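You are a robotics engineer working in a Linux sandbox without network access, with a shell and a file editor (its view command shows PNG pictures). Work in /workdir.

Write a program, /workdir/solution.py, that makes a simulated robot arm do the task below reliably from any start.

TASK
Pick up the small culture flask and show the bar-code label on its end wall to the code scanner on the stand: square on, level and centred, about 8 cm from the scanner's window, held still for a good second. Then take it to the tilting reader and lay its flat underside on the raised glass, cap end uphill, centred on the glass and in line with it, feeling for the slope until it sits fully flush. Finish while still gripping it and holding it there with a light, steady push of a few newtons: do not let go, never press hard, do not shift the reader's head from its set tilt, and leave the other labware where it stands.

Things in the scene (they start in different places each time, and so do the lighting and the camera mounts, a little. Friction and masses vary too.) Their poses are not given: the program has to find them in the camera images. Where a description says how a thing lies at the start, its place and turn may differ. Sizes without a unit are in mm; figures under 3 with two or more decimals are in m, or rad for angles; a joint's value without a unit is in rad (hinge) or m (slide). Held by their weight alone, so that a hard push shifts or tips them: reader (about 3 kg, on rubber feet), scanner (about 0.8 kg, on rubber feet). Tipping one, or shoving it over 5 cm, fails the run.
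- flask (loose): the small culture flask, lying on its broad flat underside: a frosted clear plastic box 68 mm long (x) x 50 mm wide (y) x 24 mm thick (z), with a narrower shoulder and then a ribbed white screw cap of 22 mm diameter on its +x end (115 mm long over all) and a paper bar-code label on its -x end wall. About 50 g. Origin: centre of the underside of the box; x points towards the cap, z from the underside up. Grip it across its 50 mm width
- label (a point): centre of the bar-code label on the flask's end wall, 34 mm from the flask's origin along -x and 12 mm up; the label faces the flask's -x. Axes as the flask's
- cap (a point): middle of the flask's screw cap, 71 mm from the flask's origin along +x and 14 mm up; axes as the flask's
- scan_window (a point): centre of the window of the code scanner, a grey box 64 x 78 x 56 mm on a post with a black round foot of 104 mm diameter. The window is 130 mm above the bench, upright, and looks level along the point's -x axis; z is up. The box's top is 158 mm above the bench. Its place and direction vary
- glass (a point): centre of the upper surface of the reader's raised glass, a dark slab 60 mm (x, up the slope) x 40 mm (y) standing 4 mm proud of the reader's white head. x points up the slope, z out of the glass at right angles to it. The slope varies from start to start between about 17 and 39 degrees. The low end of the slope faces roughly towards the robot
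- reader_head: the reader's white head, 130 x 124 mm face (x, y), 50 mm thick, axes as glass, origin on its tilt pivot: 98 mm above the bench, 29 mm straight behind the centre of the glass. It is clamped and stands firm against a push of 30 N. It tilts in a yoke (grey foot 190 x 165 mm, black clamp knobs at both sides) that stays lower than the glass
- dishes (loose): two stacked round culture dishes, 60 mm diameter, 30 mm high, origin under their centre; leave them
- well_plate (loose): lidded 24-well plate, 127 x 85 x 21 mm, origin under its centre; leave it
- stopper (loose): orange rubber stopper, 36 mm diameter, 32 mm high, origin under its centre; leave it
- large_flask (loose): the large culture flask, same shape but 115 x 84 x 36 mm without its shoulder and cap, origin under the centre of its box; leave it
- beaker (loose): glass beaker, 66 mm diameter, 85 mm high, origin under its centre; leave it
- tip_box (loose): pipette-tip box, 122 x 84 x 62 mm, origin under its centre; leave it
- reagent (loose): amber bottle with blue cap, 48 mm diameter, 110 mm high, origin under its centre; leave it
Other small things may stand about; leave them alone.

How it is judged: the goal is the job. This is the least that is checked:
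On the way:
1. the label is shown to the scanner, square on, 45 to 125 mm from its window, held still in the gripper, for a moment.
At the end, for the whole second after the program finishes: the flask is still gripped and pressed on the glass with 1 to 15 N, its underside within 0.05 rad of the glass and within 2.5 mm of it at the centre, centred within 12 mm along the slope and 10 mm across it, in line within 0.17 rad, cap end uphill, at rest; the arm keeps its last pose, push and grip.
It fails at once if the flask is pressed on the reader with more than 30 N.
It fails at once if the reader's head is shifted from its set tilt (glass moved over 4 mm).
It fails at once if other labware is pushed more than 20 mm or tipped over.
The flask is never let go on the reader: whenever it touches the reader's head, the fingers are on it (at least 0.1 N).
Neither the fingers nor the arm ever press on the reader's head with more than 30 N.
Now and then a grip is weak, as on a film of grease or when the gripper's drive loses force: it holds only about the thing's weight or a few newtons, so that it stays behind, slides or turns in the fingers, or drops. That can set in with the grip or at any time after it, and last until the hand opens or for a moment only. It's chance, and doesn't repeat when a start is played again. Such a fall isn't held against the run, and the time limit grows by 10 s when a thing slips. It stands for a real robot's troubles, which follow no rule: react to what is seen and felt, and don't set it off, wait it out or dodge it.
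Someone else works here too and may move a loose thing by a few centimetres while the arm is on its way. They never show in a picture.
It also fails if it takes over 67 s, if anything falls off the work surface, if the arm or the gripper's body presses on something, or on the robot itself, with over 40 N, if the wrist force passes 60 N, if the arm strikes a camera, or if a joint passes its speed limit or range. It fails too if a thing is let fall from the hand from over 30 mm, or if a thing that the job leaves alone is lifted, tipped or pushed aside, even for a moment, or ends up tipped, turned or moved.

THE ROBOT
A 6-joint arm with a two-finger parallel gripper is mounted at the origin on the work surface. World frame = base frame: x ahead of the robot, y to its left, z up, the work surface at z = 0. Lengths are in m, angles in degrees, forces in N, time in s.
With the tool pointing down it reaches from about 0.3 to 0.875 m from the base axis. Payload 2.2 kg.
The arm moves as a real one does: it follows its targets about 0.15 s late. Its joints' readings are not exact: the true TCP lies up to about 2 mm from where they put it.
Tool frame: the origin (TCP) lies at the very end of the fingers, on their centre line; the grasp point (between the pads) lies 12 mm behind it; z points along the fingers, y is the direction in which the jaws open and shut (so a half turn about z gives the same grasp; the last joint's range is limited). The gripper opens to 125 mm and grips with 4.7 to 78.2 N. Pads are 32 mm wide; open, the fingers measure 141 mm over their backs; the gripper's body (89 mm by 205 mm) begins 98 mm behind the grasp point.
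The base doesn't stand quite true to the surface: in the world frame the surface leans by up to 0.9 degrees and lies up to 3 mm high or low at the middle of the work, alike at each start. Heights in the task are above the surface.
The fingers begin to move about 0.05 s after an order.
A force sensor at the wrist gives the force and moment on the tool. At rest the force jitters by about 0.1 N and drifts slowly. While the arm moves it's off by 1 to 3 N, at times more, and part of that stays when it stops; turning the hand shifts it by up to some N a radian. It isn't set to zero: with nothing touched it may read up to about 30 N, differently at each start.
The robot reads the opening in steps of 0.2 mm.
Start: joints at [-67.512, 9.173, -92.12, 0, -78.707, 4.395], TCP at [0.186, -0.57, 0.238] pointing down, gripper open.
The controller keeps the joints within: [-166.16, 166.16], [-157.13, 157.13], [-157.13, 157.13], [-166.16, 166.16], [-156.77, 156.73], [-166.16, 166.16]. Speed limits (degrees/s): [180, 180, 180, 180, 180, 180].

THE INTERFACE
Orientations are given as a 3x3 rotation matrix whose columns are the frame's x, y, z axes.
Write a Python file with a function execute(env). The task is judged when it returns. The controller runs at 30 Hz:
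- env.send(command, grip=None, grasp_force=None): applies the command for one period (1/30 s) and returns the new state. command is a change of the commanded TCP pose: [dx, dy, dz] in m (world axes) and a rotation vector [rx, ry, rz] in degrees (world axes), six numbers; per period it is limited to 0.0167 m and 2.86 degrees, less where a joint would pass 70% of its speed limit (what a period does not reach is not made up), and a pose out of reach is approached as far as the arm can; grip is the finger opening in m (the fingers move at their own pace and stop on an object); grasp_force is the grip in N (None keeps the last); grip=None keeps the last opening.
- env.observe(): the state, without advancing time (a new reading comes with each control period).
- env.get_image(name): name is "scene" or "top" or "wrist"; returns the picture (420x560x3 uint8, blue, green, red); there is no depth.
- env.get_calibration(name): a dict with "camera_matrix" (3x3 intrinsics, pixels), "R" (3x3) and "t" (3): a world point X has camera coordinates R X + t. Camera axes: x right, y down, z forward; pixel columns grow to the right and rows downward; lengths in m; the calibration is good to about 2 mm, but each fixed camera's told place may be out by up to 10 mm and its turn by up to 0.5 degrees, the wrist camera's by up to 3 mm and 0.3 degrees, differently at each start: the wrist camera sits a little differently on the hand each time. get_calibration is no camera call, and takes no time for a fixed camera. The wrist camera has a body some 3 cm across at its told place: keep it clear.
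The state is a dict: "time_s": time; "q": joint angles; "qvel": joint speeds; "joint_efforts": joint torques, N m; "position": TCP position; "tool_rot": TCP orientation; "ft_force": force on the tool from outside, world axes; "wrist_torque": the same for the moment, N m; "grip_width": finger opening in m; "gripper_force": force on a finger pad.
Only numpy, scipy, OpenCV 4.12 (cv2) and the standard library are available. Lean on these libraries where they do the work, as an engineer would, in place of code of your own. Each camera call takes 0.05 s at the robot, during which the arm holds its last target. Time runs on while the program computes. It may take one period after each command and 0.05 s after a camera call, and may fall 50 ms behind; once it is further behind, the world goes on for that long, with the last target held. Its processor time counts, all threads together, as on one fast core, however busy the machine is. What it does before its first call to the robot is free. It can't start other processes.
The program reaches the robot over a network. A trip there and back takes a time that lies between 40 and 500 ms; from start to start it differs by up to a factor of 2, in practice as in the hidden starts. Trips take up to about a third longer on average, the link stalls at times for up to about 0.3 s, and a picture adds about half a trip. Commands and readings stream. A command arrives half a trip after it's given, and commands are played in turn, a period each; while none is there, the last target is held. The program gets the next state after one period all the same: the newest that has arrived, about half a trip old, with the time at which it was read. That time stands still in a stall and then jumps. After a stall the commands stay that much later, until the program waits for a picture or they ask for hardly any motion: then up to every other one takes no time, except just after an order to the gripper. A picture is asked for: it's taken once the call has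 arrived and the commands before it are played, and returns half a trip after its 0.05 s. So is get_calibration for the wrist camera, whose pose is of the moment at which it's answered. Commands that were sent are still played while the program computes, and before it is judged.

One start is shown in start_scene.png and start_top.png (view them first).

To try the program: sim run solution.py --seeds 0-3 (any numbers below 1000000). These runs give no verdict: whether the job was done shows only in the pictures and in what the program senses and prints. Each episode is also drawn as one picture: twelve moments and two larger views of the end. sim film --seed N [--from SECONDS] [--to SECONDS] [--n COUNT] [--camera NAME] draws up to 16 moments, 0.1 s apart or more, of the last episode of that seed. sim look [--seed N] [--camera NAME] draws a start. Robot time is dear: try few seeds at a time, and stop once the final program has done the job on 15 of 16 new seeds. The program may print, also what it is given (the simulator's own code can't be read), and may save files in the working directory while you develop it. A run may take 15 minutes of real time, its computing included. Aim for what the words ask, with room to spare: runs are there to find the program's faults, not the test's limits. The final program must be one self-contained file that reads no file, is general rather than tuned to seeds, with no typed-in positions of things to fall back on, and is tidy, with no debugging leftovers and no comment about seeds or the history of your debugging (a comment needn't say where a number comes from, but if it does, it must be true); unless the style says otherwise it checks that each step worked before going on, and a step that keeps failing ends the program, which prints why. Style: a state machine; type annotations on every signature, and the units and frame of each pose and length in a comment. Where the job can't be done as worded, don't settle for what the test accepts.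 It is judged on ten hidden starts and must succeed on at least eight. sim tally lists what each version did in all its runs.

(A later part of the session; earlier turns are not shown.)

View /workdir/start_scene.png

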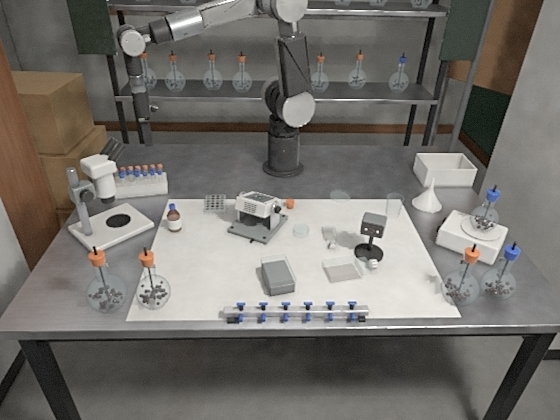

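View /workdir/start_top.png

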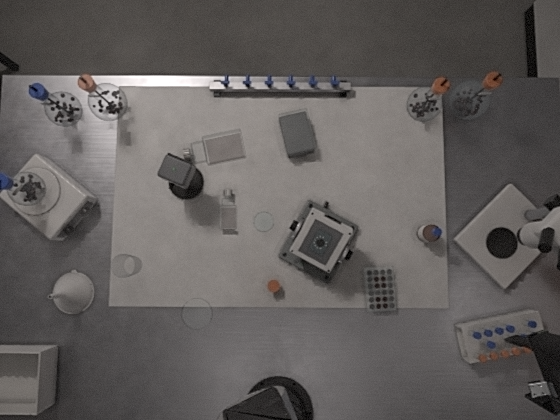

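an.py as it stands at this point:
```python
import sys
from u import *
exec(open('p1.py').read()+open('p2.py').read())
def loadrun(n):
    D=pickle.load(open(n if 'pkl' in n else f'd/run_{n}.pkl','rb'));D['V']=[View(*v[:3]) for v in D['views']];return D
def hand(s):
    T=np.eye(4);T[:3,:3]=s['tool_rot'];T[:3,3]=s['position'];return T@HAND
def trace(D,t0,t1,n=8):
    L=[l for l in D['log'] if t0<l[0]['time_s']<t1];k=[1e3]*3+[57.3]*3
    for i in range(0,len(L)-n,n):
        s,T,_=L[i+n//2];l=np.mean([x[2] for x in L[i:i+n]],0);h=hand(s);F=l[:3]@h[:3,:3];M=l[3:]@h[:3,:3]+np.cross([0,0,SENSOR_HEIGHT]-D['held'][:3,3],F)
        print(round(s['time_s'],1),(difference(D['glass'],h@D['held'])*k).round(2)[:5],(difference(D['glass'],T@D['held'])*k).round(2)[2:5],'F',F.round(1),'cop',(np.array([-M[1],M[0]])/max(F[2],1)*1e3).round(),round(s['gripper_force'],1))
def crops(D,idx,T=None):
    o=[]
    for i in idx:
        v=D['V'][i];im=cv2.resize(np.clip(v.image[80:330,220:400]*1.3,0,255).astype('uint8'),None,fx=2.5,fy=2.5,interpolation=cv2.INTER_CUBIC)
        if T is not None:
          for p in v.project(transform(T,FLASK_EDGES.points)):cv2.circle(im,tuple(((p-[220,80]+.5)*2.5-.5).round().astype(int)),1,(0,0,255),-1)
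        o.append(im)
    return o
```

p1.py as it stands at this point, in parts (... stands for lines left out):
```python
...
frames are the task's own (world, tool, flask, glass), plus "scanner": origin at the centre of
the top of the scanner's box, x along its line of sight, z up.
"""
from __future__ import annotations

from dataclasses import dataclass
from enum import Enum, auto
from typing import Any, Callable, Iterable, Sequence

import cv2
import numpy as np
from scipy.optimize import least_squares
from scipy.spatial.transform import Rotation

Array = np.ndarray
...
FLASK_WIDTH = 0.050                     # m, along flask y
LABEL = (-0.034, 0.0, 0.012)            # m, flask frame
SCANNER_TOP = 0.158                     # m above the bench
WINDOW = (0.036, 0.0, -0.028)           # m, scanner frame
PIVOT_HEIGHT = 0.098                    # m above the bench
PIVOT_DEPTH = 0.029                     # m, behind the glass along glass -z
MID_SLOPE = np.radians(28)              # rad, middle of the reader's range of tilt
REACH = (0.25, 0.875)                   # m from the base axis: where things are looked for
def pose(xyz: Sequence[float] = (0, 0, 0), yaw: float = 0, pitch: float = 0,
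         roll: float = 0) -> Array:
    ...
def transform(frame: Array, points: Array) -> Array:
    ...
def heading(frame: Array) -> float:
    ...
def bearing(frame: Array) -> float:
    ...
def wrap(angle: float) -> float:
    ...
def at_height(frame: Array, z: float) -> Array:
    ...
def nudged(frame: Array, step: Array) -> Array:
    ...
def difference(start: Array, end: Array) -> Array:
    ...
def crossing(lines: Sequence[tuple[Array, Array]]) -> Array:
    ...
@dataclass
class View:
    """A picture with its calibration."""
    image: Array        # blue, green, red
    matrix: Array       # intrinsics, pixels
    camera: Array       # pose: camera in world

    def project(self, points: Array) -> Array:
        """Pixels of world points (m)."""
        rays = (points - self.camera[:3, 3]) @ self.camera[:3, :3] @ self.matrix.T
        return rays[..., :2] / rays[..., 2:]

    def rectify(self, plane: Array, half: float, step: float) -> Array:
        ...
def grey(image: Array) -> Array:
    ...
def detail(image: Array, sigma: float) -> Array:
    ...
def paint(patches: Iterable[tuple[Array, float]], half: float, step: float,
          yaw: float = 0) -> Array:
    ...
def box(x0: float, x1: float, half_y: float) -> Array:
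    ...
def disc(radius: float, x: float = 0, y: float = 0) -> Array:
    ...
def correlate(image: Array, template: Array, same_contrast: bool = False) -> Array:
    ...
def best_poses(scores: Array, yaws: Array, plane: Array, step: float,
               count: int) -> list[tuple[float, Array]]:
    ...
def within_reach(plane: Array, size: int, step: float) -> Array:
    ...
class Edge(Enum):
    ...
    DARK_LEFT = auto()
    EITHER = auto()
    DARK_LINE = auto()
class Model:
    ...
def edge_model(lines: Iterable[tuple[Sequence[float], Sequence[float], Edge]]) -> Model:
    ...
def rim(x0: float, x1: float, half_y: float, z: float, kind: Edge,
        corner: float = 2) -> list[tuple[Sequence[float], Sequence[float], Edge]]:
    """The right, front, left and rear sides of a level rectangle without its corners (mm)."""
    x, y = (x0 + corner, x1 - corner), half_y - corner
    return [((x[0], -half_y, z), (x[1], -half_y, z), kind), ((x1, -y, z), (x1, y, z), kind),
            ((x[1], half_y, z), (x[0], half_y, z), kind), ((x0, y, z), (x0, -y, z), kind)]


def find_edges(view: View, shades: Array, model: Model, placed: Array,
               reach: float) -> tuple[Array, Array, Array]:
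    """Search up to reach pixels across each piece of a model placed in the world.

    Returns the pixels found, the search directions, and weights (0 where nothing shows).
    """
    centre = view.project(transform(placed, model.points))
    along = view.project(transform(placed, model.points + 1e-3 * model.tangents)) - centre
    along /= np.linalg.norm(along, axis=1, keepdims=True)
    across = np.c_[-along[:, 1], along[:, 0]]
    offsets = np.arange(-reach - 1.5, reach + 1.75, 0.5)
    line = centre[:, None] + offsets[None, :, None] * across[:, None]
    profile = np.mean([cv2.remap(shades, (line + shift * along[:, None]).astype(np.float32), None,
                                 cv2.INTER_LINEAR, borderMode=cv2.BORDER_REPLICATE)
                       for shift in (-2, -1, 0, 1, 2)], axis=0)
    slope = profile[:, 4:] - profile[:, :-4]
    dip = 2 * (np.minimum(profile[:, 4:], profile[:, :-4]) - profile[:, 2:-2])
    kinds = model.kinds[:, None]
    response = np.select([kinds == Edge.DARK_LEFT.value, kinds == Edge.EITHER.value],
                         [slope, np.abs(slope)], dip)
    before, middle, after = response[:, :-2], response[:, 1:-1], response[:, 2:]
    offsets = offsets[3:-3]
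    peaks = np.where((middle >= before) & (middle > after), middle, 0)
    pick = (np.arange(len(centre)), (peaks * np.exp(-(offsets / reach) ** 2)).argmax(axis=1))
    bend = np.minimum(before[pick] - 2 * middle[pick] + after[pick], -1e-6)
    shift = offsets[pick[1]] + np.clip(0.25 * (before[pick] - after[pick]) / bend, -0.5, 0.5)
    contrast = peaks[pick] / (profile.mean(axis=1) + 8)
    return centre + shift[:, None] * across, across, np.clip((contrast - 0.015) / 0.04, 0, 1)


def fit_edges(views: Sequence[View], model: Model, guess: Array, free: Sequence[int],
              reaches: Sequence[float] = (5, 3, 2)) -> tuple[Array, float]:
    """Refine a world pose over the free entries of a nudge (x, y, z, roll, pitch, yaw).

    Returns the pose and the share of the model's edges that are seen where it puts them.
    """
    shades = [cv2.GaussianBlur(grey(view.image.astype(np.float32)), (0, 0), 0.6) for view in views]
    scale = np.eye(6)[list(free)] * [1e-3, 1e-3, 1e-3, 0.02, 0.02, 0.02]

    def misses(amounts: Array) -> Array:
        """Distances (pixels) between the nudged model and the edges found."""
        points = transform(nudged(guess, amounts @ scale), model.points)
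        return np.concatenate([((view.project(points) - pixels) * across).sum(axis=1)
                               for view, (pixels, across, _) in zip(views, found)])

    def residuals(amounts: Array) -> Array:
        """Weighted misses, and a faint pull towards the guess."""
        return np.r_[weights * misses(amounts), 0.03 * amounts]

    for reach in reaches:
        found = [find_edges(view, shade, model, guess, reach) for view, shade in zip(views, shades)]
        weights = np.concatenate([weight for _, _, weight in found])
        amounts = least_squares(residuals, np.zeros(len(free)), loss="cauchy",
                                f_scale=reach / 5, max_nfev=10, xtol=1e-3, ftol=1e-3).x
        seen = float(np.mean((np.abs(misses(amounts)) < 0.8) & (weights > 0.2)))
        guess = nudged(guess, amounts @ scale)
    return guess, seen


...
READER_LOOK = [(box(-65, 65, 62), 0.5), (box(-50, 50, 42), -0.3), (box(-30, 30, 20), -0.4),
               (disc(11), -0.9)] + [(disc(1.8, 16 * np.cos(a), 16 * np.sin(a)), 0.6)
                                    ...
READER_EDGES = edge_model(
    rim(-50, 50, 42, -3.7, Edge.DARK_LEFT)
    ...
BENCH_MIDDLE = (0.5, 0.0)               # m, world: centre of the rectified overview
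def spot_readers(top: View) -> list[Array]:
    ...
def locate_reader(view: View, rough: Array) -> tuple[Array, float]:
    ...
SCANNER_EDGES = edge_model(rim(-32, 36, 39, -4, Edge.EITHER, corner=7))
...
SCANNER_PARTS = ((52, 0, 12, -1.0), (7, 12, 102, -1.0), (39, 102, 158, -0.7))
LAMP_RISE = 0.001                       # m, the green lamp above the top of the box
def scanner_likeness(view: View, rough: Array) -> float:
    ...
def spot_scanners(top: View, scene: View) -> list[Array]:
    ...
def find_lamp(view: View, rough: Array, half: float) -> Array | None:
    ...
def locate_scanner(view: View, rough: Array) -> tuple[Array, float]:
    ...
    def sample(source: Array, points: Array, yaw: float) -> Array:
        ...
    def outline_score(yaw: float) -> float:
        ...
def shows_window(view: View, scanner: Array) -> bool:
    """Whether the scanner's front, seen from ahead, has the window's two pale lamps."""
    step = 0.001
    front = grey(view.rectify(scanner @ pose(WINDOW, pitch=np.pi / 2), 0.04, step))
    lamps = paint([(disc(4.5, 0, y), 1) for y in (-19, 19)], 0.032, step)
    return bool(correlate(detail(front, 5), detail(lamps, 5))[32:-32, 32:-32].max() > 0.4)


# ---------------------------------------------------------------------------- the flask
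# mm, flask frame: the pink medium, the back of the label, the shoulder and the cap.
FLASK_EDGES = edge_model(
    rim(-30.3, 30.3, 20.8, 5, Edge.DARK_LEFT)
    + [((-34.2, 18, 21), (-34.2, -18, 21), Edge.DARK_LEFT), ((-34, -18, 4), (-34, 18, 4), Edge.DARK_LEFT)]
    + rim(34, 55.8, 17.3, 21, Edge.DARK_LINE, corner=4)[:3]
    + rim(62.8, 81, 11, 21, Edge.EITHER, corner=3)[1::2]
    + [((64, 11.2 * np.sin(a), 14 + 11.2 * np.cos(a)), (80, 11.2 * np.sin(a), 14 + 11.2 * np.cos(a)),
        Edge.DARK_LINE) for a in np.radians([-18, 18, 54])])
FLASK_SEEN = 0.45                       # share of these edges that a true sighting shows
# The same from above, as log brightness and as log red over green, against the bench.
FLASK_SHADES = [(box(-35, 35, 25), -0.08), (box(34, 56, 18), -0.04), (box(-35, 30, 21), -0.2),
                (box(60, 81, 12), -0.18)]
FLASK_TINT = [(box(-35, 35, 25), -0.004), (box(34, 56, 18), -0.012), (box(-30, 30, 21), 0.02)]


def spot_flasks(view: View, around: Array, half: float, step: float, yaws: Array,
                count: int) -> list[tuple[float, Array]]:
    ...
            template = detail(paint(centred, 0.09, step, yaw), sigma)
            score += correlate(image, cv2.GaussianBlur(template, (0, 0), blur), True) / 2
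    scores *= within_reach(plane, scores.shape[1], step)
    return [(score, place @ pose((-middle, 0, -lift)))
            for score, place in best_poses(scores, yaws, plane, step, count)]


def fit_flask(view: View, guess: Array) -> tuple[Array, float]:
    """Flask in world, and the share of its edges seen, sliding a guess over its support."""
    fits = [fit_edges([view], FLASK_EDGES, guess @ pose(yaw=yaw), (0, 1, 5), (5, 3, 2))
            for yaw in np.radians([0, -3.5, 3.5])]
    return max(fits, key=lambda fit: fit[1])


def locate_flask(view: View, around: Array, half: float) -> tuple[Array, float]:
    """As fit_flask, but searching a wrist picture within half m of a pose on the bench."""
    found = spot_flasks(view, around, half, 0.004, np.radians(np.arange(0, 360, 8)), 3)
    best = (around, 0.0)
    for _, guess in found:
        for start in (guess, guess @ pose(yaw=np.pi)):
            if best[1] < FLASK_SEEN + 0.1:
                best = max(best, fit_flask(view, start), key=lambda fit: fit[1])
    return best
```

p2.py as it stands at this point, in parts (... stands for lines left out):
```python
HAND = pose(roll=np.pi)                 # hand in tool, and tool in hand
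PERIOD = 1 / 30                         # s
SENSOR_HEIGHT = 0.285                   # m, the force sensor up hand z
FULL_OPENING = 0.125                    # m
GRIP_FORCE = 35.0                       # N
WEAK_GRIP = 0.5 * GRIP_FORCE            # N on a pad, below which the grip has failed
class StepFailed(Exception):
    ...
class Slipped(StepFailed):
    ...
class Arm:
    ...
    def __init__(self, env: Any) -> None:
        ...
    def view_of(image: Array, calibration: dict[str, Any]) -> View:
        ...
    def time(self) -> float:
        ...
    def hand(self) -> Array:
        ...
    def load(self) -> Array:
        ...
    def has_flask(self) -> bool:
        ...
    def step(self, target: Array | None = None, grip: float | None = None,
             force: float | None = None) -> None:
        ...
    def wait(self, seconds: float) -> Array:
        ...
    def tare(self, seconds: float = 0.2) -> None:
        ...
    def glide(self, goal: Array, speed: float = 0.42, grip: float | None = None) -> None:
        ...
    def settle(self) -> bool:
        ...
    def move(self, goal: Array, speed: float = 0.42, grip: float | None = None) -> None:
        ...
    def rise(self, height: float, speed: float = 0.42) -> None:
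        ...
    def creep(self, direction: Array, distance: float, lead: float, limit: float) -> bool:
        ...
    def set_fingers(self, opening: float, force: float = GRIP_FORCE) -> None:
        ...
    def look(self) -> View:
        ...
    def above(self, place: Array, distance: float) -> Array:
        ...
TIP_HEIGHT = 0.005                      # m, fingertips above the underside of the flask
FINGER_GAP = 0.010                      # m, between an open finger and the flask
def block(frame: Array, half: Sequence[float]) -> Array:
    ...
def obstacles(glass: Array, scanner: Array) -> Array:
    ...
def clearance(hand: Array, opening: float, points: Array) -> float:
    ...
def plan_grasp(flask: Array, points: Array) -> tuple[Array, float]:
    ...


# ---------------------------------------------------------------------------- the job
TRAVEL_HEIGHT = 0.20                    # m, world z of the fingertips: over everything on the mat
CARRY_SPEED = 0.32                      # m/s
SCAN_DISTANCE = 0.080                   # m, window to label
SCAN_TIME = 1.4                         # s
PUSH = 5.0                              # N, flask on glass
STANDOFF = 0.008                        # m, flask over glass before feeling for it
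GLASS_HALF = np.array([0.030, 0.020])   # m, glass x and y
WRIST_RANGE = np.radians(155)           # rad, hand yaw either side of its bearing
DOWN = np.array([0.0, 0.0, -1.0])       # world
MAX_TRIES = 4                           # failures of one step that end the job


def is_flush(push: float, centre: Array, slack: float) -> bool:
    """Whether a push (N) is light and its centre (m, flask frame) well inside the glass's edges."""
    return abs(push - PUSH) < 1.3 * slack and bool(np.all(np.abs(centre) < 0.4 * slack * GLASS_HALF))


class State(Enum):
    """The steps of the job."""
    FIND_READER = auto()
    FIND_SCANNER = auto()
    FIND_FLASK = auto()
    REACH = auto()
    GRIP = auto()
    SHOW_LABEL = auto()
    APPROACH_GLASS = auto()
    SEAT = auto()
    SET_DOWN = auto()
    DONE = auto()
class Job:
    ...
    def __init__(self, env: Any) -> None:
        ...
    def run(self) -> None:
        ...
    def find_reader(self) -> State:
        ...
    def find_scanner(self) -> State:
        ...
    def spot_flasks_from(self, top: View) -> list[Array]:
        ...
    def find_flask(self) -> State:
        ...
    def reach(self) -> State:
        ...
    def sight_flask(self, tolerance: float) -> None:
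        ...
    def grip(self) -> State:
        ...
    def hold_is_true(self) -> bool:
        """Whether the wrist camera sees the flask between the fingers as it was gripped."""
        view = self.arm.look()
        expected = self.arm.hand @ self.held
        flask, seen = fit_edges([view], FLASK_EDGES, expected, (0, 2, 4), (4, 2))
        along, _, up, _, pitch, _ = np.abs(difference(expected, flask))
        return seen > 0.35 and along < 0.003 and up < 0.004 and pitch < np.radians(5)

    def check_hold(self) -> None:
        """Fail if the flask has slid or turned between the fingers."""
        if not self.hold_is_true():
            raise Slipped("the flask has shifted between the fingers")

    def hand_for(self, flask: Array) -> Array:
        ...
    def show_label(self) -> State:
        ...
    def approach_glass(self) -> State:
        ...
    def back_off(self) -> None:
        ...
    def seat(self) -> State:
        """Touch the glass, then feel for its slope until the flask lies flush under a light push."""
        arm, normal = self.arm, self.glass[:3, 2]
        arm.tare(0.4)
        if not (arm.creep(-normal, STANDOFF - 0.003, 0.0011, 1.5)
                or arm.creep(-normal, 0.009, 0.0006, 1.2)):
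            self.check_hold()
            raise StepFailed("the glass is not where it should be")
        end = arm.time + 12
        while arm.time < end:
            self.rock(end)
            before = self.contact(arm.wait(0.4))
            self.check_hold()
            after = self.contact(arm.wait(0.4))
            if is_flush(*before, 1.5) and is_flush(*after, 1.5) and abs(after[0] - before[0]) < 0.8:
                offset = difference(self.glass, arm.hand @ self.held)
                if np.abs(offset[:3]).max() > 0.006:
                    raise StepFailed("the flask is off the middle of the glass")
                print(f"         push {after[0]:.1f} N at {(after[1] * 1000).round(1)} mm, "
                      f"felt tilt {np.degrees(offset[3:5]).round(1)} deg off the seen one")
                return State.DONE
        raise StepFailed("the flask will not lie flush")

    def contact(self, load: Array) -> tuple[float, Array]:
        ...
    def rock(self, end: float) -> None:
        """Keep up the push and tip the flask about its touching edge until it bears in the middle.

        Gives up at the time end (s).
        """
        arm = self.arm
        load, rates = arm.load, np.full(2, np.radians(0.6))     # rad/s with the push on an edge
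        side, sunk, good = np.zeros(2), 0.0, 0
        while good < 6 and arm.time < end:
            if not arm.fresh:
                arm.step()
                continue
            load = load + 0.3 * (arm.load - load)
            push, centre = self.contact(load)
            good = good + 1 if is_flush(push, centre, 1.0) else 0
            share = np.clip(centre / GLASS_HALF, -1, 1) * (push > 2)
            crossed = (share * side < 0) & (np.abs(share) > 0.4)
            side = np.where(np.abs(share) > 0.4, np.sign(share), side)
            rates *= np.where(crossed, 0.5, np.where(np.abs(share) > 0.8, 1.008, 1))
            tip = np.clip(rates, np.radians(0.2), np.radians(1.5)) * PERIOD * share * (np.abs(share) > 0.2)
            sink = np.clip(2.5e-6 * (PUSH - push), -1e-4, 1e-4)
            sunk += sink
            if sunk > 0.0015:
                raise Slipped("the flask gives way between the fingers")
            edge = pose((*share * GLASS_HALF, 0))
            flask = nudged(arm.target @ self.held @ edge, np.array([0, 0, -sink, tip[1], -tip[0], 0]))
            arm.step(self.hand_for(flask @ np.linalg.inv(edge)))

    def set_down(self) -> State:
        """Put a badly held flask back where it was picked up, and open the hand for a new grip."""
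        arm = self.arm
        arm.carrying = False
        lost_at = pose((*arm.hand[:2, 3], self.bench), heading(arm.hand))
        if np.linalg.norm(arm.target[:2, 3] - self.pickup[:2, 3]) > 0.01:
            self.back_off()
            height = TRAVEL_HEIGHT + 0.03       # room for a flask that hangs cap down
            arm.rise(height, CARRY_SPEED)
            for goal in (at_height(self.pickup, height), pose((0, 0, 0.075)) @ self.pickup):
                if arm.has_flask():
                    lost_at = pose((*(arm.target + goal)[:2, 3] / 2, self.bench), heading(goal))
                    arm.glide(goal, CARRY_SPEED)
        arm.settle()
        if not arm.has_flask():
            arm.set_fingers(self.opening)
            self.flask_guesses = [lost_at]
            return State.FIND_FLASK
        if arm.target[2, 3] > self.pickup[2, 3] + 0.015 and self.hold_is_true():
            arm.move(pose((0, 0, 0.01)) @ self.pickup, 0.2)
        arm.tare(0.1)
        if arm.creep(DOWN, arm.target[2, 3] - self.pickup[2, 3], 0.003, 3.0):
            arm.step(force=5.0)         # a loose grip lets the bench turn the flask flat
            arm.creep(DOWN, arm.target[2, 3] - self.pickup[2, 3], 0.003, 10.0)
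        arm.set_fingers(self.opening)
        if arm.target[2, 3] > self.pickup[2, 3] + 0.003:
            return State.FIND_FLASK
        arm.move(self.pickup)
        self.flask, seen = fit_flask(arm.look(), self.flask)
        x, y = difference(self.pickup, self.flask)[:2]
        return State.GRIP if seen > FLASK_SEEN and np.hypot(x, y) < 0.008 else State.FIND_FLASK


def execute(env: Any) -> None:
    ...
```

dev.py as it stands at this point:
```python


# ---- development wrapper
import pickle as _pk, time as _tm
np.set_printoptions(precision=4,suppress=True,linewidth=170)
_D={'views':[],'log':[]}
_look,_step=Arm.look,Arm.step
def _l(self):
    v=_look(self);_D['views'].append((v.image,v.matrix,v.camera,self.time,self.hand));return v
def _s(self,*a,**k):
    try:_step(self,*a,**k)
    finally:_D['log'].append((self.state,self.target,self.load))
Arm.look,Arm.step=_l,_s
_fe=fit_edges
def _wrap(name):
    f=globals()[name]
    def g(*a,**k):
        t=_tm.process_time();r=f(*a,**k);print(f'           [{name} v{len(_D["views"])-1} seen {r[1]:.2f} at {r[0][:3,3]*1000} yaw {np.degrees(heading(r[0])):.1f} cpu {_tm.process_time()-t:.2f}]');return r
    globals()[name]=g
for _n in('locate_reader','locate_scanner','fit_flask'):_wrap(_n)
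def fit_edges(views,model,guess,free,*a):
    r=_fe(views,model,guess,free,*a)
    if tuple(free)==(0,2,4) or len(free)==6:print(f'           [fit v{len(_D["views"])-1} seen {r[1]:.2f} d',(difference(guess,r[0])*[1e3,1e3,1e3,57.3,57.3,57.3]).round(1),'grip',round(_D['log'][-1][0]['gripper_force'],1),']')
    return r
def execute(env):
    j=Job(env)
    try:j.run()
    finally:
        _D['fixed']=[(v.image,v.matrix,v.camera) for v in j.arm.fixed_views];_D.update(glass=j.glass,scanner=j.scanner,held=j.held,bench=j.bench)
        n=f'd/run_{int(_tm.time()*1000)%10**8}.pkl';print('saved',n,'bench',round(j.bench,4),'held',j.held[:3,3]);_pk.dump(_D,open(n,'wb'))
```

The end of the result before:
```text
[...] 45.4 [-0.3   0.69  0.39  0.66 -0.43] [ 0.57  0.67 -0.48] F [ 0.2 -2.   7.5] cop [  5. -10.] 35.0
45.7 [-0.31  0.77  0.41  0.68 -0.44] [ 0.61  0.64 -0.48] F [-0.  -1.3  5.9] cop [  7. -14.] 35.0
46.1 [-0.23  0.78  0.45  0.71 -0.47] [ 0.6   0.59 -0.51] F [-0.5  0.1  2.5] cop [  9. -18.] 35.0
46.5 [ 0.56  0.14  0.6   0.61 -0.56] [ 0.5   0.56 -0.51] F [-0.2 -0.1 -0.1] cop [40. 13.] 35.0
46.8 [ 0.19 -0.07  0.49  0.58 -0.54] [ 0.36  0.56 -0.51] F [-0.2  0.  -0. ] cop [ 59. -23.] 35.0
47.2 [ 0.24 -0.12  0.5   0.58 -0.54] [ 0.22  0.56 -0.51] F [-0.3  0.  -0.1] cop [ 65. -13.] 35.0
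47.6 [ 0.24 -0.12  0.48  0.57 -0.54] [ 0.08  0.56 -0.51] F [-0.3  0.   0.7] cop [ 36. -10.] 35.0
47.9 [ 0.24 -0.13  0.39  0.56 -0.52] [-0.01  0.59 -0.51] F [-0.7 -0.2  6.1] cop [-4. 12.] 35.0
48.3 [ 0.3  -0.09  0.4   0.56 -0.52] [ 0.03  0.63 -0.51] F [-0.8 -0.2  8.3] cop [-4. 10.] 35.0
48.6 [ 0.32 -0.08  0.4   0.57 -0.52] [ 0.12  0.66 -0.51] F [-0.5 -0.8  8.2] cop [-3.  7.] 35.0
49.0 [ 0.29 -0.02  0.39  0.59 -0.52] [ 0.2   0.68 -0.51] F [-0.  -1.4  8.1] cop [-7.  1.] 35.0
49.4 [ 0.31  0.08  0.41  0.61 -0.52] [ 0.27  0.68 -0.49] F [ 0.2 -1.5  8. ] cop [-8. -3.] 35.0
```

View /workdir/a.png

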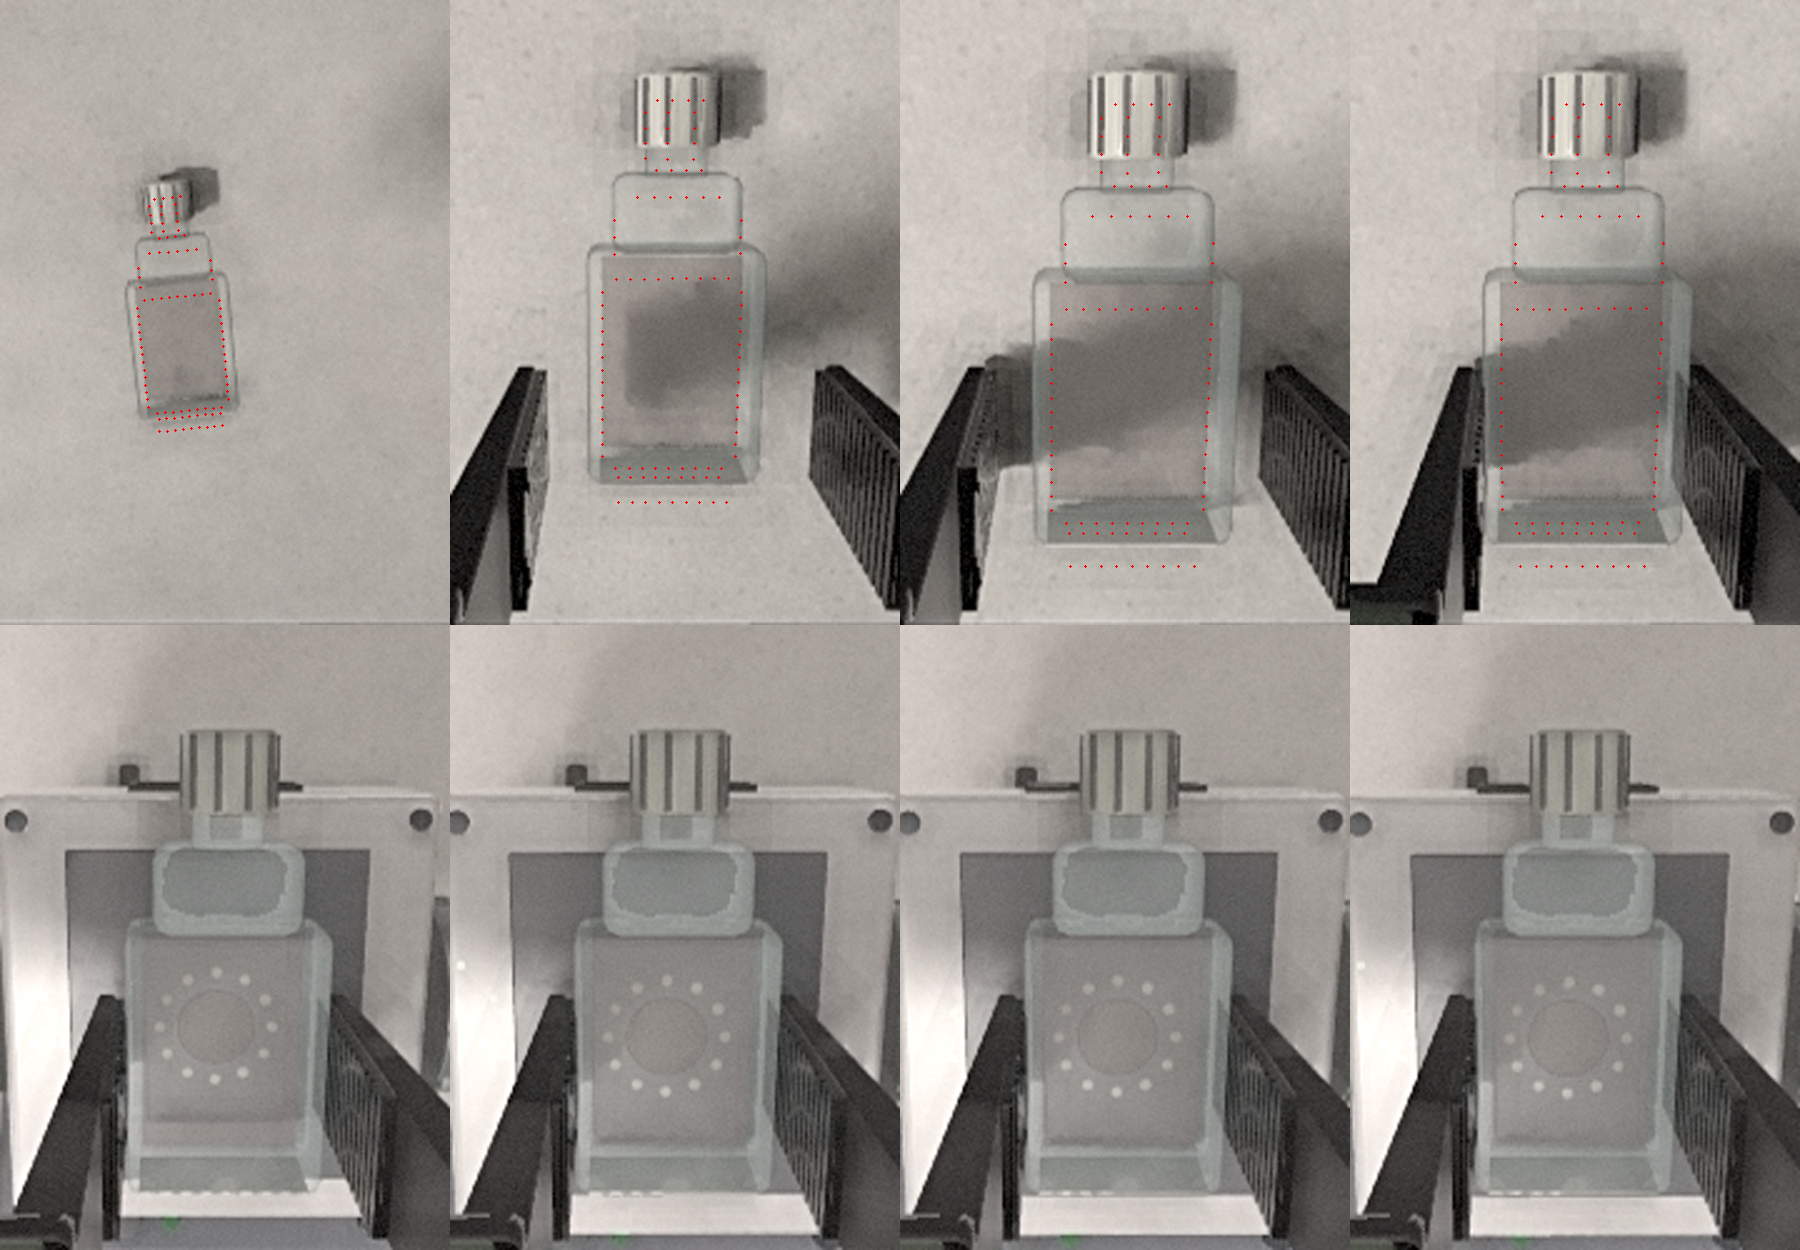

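```bash
cd /workdir; cat > ed.py <<'E'
class Ed:
    def __init__(s,f):s.f=f;s.s=open(f).read()
    def rep(s,a,b):
        assert s.s.count(a)==1,(a,s.s.count(a));s.s=s.s.replace(a,b);s.w()
    def between(s,a,b,new):
        i=s.s.index(a);j=s.s.index(b,i) if b else len(s.s);s.s=s.s[:i]+new+s.s[j:];s.w()
    def w(s):open(s.f,'w').write(s.s)
E
python3 - <<'E'
from ed import Ed
e=Ed('p1.py')
e.rep('''    Returns the pose and the share of the model's edges that are seen where it puts them.
''','''    Returns the pose and the share of the model's edges that are seen where it puts them (the
    geometric mean of the shares of those running along and across its x axis).
''')
e.rep('''        seen = float(np.mean((np.abs(misses(amounts)) < 0.8) & (weights > 0.2)))
        guess = nudged(guess, amounts @ scale)
    return guess, seen
''','''        seen = (np.abs(misses(amounts)) < 0.9) & (weights > 0.2)
        guess = nudged(guess, amounts @ scale)
    along = np.tile(np.abs(model.tangents[:, 0]) > 0.7, len(views))
    return guess, float(np.sqrt(seen[along].mean() * seen[~along].mean()))
''')
e.rep("    shades = [cv2.GaussianBlur(grey(view.image.astype(np.float32)), (0, 0), 0.6) for view in views]\n","")
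e.rep("[find_edges(view, shade, model, guess, reach) for view, shade in zip(views, shades)]","[find_edges(view, model, guess, reach) for view in views]")
e.rep("def find_edges(view: View, shades: Array, model: Model, placed: Array,\n               reach","def find_edges(view: View, model: Model, placed: Array, reach")
e.rep("cv2.remap(shades, (line + shift * along[:, None]).astype(np.float32), None,\n                                 cv2.INTER_LINEAR,","cv2.remap(view.shades, (line + shift * along[:, None]).astype(np.float32),\n                                 None, cv2.INTER_LINEAR,")
e.rep("    def project(self",'''    @cached_property
    def shades(self) -> Array:
        """The picture in grey, slightly smoothed."""
        return cv2.GaussianBlur(grey(self.image.astype(np.float32)), (0, 0), 0.6)

    def project(self''')
e.rep("from typing","from functools import cached_property\nfrom typing")
e.between("def fit_flask",None,'''def fit_flask(view: View, guess: Array) -> tuple[Array, float]:
    """Flask in world, and the share of its edges seen, sliding a guess over its support."""
    best = (guess, 0.0)
    for along in (0, 0.005, -0.005):
        for yaw in np.radians([0, -3.5, 3.5]):
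            fit = fit_edges([view], FLASK_EDGES, guess @ pose((along, 0, 0), yaw), (0, 1, 5), (4, 2))
            best = max(best, fit, key=lambda fit: fit[1])
        if best[1] > FLASK_PLAIN:
            break
    return best


def locate_flask(view: View, around: Array, half: float) -> tuple[Array, float]:
    """As fit_flask, but searching a wrist picture within half m of a pose on the bench."""
    best = (around, 0.0)
    for _, guess in spot_flasks(view, around, half, 0.004, np.radians(np.arange(0, 360, 8)), 3):
        for start in (guess, guess @ pose(yaw=np.pi)):
            best = max(best, fit_flask(view, start), key=lambda fit: fit[1])
        if best[1] > FLASK_SEEN + 0.1:
            break
    return best
''')
e.rep("# The same from above","FLASK_PLAIN = 0.7                       # share beyond which no better fit is sought\n# The same from above")
e=Ed('p2.py')
e.between("        flask, seen = fit_edges([view], FLASK_EDGES, expected","    def check_hold",'''        _, seen = fit_edges([view], FLASK_EDGES, expected, (1,), (2,))
        flask, seen_best = fit_edges([view], FLASK_EDGES, expected, (0, 2, 4), (4, 2))
        along, _, up, _, pitch, _ = np.abs(difference(expected, flask))
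        if along < 0.0025 and up < 0.0035 and pitch < np.radians(4.5):
            return max(seen, seen_best) > 0.33
        return seen > max(0.4, seen_best - 0.08)

''')
e.between("def is_flush","class State",'''def misfit(push: float, centre: Array) -> Array:
    """How far a push (N) and its centre (m, flask x and y) are off; up to +-1 each is good.

    A centre well inside the glass's edges means that the flask bears on both sides: it is flush.
    """
    return np.r_[(push - PUSH) / PUSH_BAND, centre / (0.45 * GLASS_HALF)]


''')
e.rep("PUSH = 5.0                              # N, flask on glass\n","PUSH = 5.2                              # N, flask on glass\nPUSH_BAND = 1.5                         # N either side of it\n")
e.rep('''            before = self.contact(arm.wait(0.4))
            self.check_hold()
            after = self.contact(arm.wait(0.4))
            if is_flush(*before, 1.5) and is_flush(*after, 1.5) and abs(after[0] - before[0]) < 0.8:
''','''            arm.wait(0.3)
            before = self.contact(arm.wait(0.3))
            self.check_hold()
            after = self.contact(arm.wait(0.5))
            if np.abs(misfit(*after)).max() < 1.4 and abs(after[0] - before[0]) < 0.6:
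''')
e.between("        load, rates = arm.load","    def set_down",'''        load, sunk, good = arm.load, 0.0, 0
        pace = np.array([0.00015, np.radians(0.4), np.radians(0.4)])    # m/s, rad/s, rad/s
        gain, side = np.ones(3), np.zeros(3)
        while good < 8 and arm.time < end:
            if not arm.fresh:
                arm.step()
                continue
            load = load + 0.35 * (arm.load - load)
            push, centre = self.contact(load)
            error = misfit(push, centre * (push > 2))
            drive = np.sign(error) * (np.abs(error) > 1)
            good = 0 if drive.any() else good + 1
            gain *= np.where(drive * side < 0, 0.65, np.where(np.abs(error) > 1.9, 1.012, 1))
            gain = np.clip(gain, 0.4, 2.5)
            side = np.where(drive != 0, drive, side)
            lift, along, across = drive * gain * pace * PERIOD
            sunk -= lift
            if sunk > 0.0015:
                raise Slipped("the flask gives way between the fingers")
            edge = pose((*np.clip(centre, -GLASS_HALF, GLASS_HALF), 0))
            flask = nudged(arm.target @ self.held @ edge, np.array([0, 0, lift, across, -along, 0]))
            arm.step(self.hand_for(flask @ np.linalg.inv(edge)))

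''')
e=Ed('dev.py')
e.rep("    try:j.run()\n","""    try:
        j.run()
        j.arm.carrying=False
        print('after end:',*[(round(c[0],1),(c[1]*1e3).round().tolist()) for c in [j.contact(j.arm.wait(.3)) for i in range(4)]])
""")
e.rep("if tuple(free)==(0,2,4) or","if tuple(free) in((0,2,4),) or")
E
python3 - <<'E'
from an import *
import time
for n,iv,f in (('19175576',5,(.5157,.1245,-38.5)),('19175831',4,(.6092,-.0072,-59)),('19097845',4,(.6245,.1137,-54)),('18888961',4,(.547,.077,12.6))):
    D=loadrun(n);t=time.process_time();g,q=locate_flask(D['V'][iv],pose((f[0]+.02,f[1],0)),.14);print(n,g[:2,3],np.degrees(heading(g)),q,time.process_time()-t,'flip',fit_flask(D['V'][iv],g@pose(yaw=np.pi))[1])
    for i in (1,2,3):print('  ',round(fit_flask(D['V'][iv+i],g)[1],2),'off12mm',round(fit_edges([D['V'][iv+i]],FLASK_EDGES,g@pose((.012,0,0)),(0,1,5),(4,2))[1],2),end='')
    print()
    if n=='19097845':continue
    for i in range(iv+4,len(D['V'])):
        o=[]
        for d in ([0]*6,[.005,0,0,0,0,0],[.012,0,0,0,0,0],[0,0,.005,0,0,0],[0,0,-.009,0,0,0],[0,0,0,0,.12,0],[0,0,0,0,-.12,0],[0,0,0,0,.35,0]):
            E=nudged(D['views'][i][4]@D['held'],np.array(d,float));v=D['V'][i]
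            class J:held=np.eye(4);arm=type('A',(),dict(look=lambda s:v,hand=E))()
            o.append((int(Job.hold_is_true(J)),round(fit_edges([v],FLASK_EDGES,E,(1,),(2,))[1],2)))
        print(i,*o)
E
```

```text
19175576 [0.5156 0.1246] -38.50391764204476 0.7150554858373489 0.5212872 flip 0.4413418274938964
   0.85 off12mm 0.38   0.77 off12mm 0.38   0.72 off12mm 0.37
9 (1, 0.88) (1, 0.26) (1, 0.36) (0, 0.34) (0, 0.17) (0, 0.2) (0, 0.29) (0, 0.17)
10 (1, 0.91) (1, 0.19) (1, 0.34) (0, 0.53) (0, 0.17) (0, 0.41) (0, 0.38) (0, 0.1)
11 (1, 0.66) (1, 0.16) (0, 0.32) (0, 0.33) (0, 0.21) (0, 0.23) (0, 0.18) (0, 0.16)
12 (1, 0.58) (0, 0.16) (0, 0.21) (0, 0.27) (0, 0.23) (0, 0.23) (0, 0.28) (0, 0.19)
13 (1, 0.66) (1, 0.11) (0, 0.3) (0, 0.37) (0, 0.19) (0, 0.22) (0, 0.18) (0, 0.18)
14 (1, 0.56) (0, 0.2) (0, 0.26) (1, 0.31) (0, 0.16) (0, 0.18) (0, 0.31) (0, 0.15)
15 (1, 0.56) (0, 0.16) (0, 0.22) (0, 0.29) (0, 0.21) (0, 0.21) (0, 0.27) (0, 0.17)
16 (1, 0.58) (0, 0.14) (0, 0.21) (0, 0.38) (0, 0.2) (0, 0.31) (1, 0.38) (0, 0.19)
19175831 [ 0.6092 -0.0072] -59.10557163769885 0.6915640748081247 0.6604977349999999 flip 0.5056205829602307
   0.84 off12mm 0.43   0.91 off12mm 0.39   0.8 off12mm 0.35
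8 (1, 0.68) (1, 0.33) (1, 0.11) (0, 0.42) (0, 0.27) (0, 0.43) (0, 0.51) (0, 0.1)
9 (1, 0.49) (1, 0.33) (1, 0.26) (1, 0.54) (0, 0.23) (0, 0.47) (0, 0.39) (0, 0.21)
10 (1, 0.67) (0, 0.15) (0, 0.3) (0, 0.32) (0, 0.12) (0, 0.32) (0, 0.27) (0, 0.1)
11 (1, 0.49) (1, 0.0) (0, 0.23) (0, 0.31) (0, 0.18) (0, 0.29) (0, 0.29) (0, 0.05)
12 (1, 0.66) (1, 0.11) (0, 0.29) (0, 0.32) (0, 0.15) (0, 0.31) (0, 0.23) (0, 0.07)
13 (1, 0.5) (1, 0.0) (0, 0.23) (1, 0.3) (0, 0.15) (0, 0.29) (0, 0.26) (0, 0.07)
14 (1, 0.48) (0, 0.21) (0, 0.22) (0, 0.31) (0, 0.22) (0, 0.27) (0, 0.25) (0, 0.11)
19097845 [0.5009 0.2575] 161.9590216471212 0.47776654295295456 1.1309709010000004 flip 0.39562828403747224
   0.35 off12mm 0.27   0.29 off12mm 0.22   0.21 off12mm 0.19
18888961 [0.5512 0.0777] 12.601147162589374 0.7104805477250256 0.5944780139999999 flip 0.5516772843673705
   0.79 off12mm 0.28   0.77 off12mm 0.14   0.71 off12mm 0.14
8 (1, 0.94) (1, 0.3) (1, 0.36) (0, 0.48) (0, 0.21) (0, 0.0) (0, 0.17) (0, 0.2)
9 (1, 0.86) (1, 0.0) (1, 0.32) (0, 0.63) (0, 0.29) (0, 0.37) (0, 0.35) (0, 0.28)
10 (1, 0.55) (0, 0.17) (0, 0.17) (0, 0.22) (0, 0.22) (0, 0.28) (0, 0.14) (0, 0.23)
```

```bash
cd /workdir; python3 - <<'E'
from ed import Ed
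e=Ed('p1.py')
e.rep("np.clip((contrast - 0.015) / 0.04, 0, 1)","np.clip((contrast - 0.03) / 0.05, 0, 1)")
e.rep("    + rim(62.8,","    + rim(-34, 34.2, 24.7, 21.5, Edge.DARK_LINE, corner=5)[1:3]\n    + rim(62.8,")
E
cat > t8.py <<'E'
from an import *
M=FLASK_EDGES
key=[tuple(np.r_[t.round(),(p*1000*(1-abs(t))).round(1)]) for p,t in zip(M.points,M.tangents)]
VT=[]
for n,iv,f in (('19175576',5,(.5162,.1245,-38.5)),('19175831',4,(.6099,-.0072,-59.1)),('19097845',4,(.6245,.1137,-54)),('18888961',4,(.547,.077,12.6))):
    D=loadrun(n)
    for i in (0,1,2):
        v=D['V'][iv+i];T,q=fit_edges([v],M,pose((f[0],f[1],.001),np.radians(f[2])),(0,1,5),(2,2));VT.append((v,T));print(n,i,T[:2,3],round(q,2),'shifted',[round(fit_edges([v],M,T@pose((d,0,0)),(0,1,5),(2,2))[1],2) for d in(-.012,-.008,-.005,.005,.008,.012)],'flip',round(fit_flask(v,T@pose(yaw=np.pi))[1],2))
    print([(round(s,2),difference(T,p)[:2].round(3),round(np.degrees(heading(p)))) for s,p in spot_flasks(D['V'][iv],pose((f[0]+.02,f[1],0)),.14,.004,np.radians(np.arange(0,360,8)),3)])
    if n!='19097845':
        for i in (iv+4,iv+6):VT.append((D['V'][i],fit_edges([D['V'][i]],M,D['views'][i][4]@D['held'],(0,1),(2,))[0]))
for k in dict.fromkeys(key):
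    m=np.array([x==k for x in key]);o=[]
    for v,T in VT:
      px,ac,w=find_edges(v,M,T,2)
      o.append('%4.1f/%1d'%(np.median(((px-v.project(transform(T,M.points)))*ac).sum(1)[m]),9*(w[m]>.2).mean()))
    print(np.array(k)[3:],*o)
E
python3 t8.py
```

```text
19175576 0 [0.5162 0.1242] 0.68 shifted [0.3, 0.38, 0.38, 0.41, 0.25, 0.23] flip 0.39
19175576 1 [0.5165 0.1244] 0.77 shifted [0.46, 0.37, 0.36, 0.42, 0.26, 0.29] flip 0.38
19175576 2 [0.5167 0.1246] 0.65 shifted [0.33, 0.16, 0.26, 0.43, 0.16, 0.32] flip 0.48
[(0.78, array([-0.002,  0.001]), -40), (0.5, array([-0.015,  0.001]), 128), (0.39, array([0.086, 0.005]), -16)]
19175831 0 [ 0.6097 -0.008 ] 0.72 shifted [0.34, 0.44, 0.41, 0.42, 0.4, 0.34] flip 0.49
19175831 1 [ 0.61   -0.0075] 0.77 shifted [0.34, 0.29, 0.42, 0.43, 0.27, 0.4] flip 0.46
19175831 2 [ 0.6104 -0.0071] 0.67 shifted [0.29, 0.18, 0.25, 0.4, 0.24, 0.3] flip 0.57
[(0.77, array([-0.001, -0.002]), -64), (0.49, array([-0.014, -0.001]), 112), (0.3, array([-0.088,  0.121]), -88)]
19097845 0 [0.6249 0.1131] 0.67 shifted [0.42, 0.42, 0.48, 0.53, 0.49, 0.1] flip 0.46
19097845 1 [0.6241 0.1144] 0.65 shifted [0.35, 0.23, 0.45, 0.51, 0.27, 0.24] flip 0.35
19097845 2 [0.6243 0.1141] 0.53 shifted [0.32, 0.23, 0.24, 0.47, 0.2, 0.18] flip 0.34
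[(0.79, array([0.002, 0.002]), -64), (0.56, array([-0.011, -0.001]), 136), (0.42, array([-0.184, -0.014]), -24)]
18888961 0 [0.5472 0.0768] 0.68 shifted [0.31, 0.42, 0.42, 0.61, 0.6, 0.11] flip 0.48
18888961 1 [0.5472 0.0768] 0.65 shifted [0.33, 0.26, 0.39, 0.42, 0.35, 0.23] flip 0.29
18888961 2 [0.5475 0.0769] 0.73 shifted [0.32, 0.25, 0.27, 0.38, 0.26, 0.14] flip 0.46
[(0.79, array([-0.002,  0.002]), 8), (0.54, array([-0.015,  0.001]), -176), (0.39, array([ 0.097, -0.012]), -176)]
[ -0.  -20.8   5. ]  0.2/9  0.3/9  0.5/9  0.4/9  0.3/2  0.2/9  0.1/9  0.2/9  0.3/9 -1.4/3 -0.0/9  0.3/9  0.2/9  0.1/9  0.2/9  0.2/9  0.2/9 -0.1/1
[30.3 -0.   5. ] -0.6/9  0.6/9  0.2/9  0.0/8 -0.2/9 -0.9/9  0.1/6  0.2/9 -0.6/9 -0.2/9 -2.5/0 -0.1/9 -2.5/2 -1.6/3 -2.5/0  0.4/9  0.1/7 -0.0/9
[ 0.  20.8  5. ]  0.1/9  0.3/7  0.3/7  0.3/9  0.4/5  0.0/9  0.2/9  0.1/9  0.3/9 -0.1/8  0.1/9  0.4/9  0.4/7  0.1/9  0.4/9  0.5/9  0.6/9  0.8/3
[-30.3   0.    5. ]  0.7/1  0.7/8  1.4/9 -0.5/9  0.2/9  0.1/2  0.6/9  0.4/9 -0.7/9  0.2/9 -2.5/1 -0.3/2  0.9/5 -2.5/0  0.4/5  0.1/3 -0.2/9  1.1/8
[-34.2   0.   21. ] -0.5/9  0.1/9 -0.2/9  0.3/9  0.1/9 -0.5/9 -0.2/9 -0.2/9  0.0/9 -0.5/9 -0.2/9  0.4/9 -0.1/9 -0.2/9 -0.0/9  0.5/9  0.7/9  0.1/9
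[-34.  -0.   4.] -1.5/0 -0.0/7  0.1/9  0.4/9  0.8/9 -1.5/1  0.8/5  1.0/8  0.9/9  1.3/9 -1.5/4  1.3/1 -0.4/0 -1.5/1 -2.5/1  0.1/7  0.1/9  0.6/7
[  0.  -17.3  21. ] -0.1/9 -0.4/6 -0.4/0 -0.0/3 -2.5/0 -0.1/9 -0.6/9 -0.5/9 -0.6/9 -2.5/0  0.0/9 -0.4/9 -0.4/9 -0.1/9 -0.4/9 -0.1/6 -0.1/9 -2.5/0
[55.8 -0.  21. ] -0.5/0 -1.0/6 -0.7/1 -0.7/6  0.6/0 -0.8/9 -0.9/1 -0.2/3 -1.4/3 -0.8/9 -0.6/9  0.1/9 -0.5/9 -0.7/9 -0.8/9 -0.7/4 -1.1/7 -1.5/0
[ 0.  17.3 21. ]  0.4/6  0.4/9  0.9/9  0.6/9 -1.5/0  0.2/9  0.3/6  0.6/6  0.3/9 -2.0/0  0.0/9  0.3/9  0.9/6  0.0/0  0.8/9  0.9/9  0.8/9 -2.5/0
[34.2 -0.  21.5]  0.0/9 -1.7/3 -1.5/1 -1.8/1 -2.3/2  0.0/9 -2.0/5 -1.1/4 -2.0/4 -2.0/2 -0.2/8  1.4/6 -0.3/3  0.1/9 -0.1/2 -1.5/6 -2.0/4 -1.8/8
[ 0.  24.7 21.5]  0.0/5 -0.0/9  0.0/9 -0.1/5  0.9/5 -0.0/9 -0.2/9 -1.0/4 -0.3/5 -2.3/1 -0.1/9 -0.1/9 -0.8/4 -0.1/8 -0.1/9 -0.1/3 -2.5/3 -2.5/0
[81. -0. 21.]  0.3/9  0.4/9 -0.1/9 -0.3/6  0.0/9  0.2/9 -0.8/9 -0.5/6 -1.0/9 -0.6/6  0.0/9  1.3/9  0.9/9  0.0/9  0.3/9  0.4/9 -0.2/6  1.0/9
[62.8  0.  21. ]  0.1/9  0.2/6  0.8/6  1.5/9  1.0/6  1.2/9 -0.0/9  0.3/9  1.6/6 -0.1/4  1.2/6 -0.9/6  0.4/6  0.7/9  0.1/6  0.2/9  0.6/6  1.0/9
[ 0.  -3.5 24.7]  0.0/9 -0.0/9 -0.1/9 -0.3/9 -0.0/9  0.1/9 -0.2/9 -0.2/9 -0.4/9 -0.1/9  0.2/9  0.1/9  0.3/9  0.3/9  0.0/9  0.0/9  0.1/9 -0.1/9
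[ 0.   3.5 24.7]  0.0/9  0.0/9  0.0/9 -0.0/9  0.1/9  0.1/9  0.0/9  0.0/9 -0.1/9 -0.3/9 -0.0/9 -0.1/9 -0.1/9  0.0/9 -0.0/9  0.0/9  0.2/9  0.1/9
[ 0.   9.1 20.6] -1.3/9  0.2/9  0.2/9  0.3/9  0.4/9 -1.0/9  0.2/9  0.5/9  0.4/9  0.0/9 -1.6/4  0.0/9  0.1/9 -0.5/9  0.1/9  0.0/9  0.2/9  0.3/9
```

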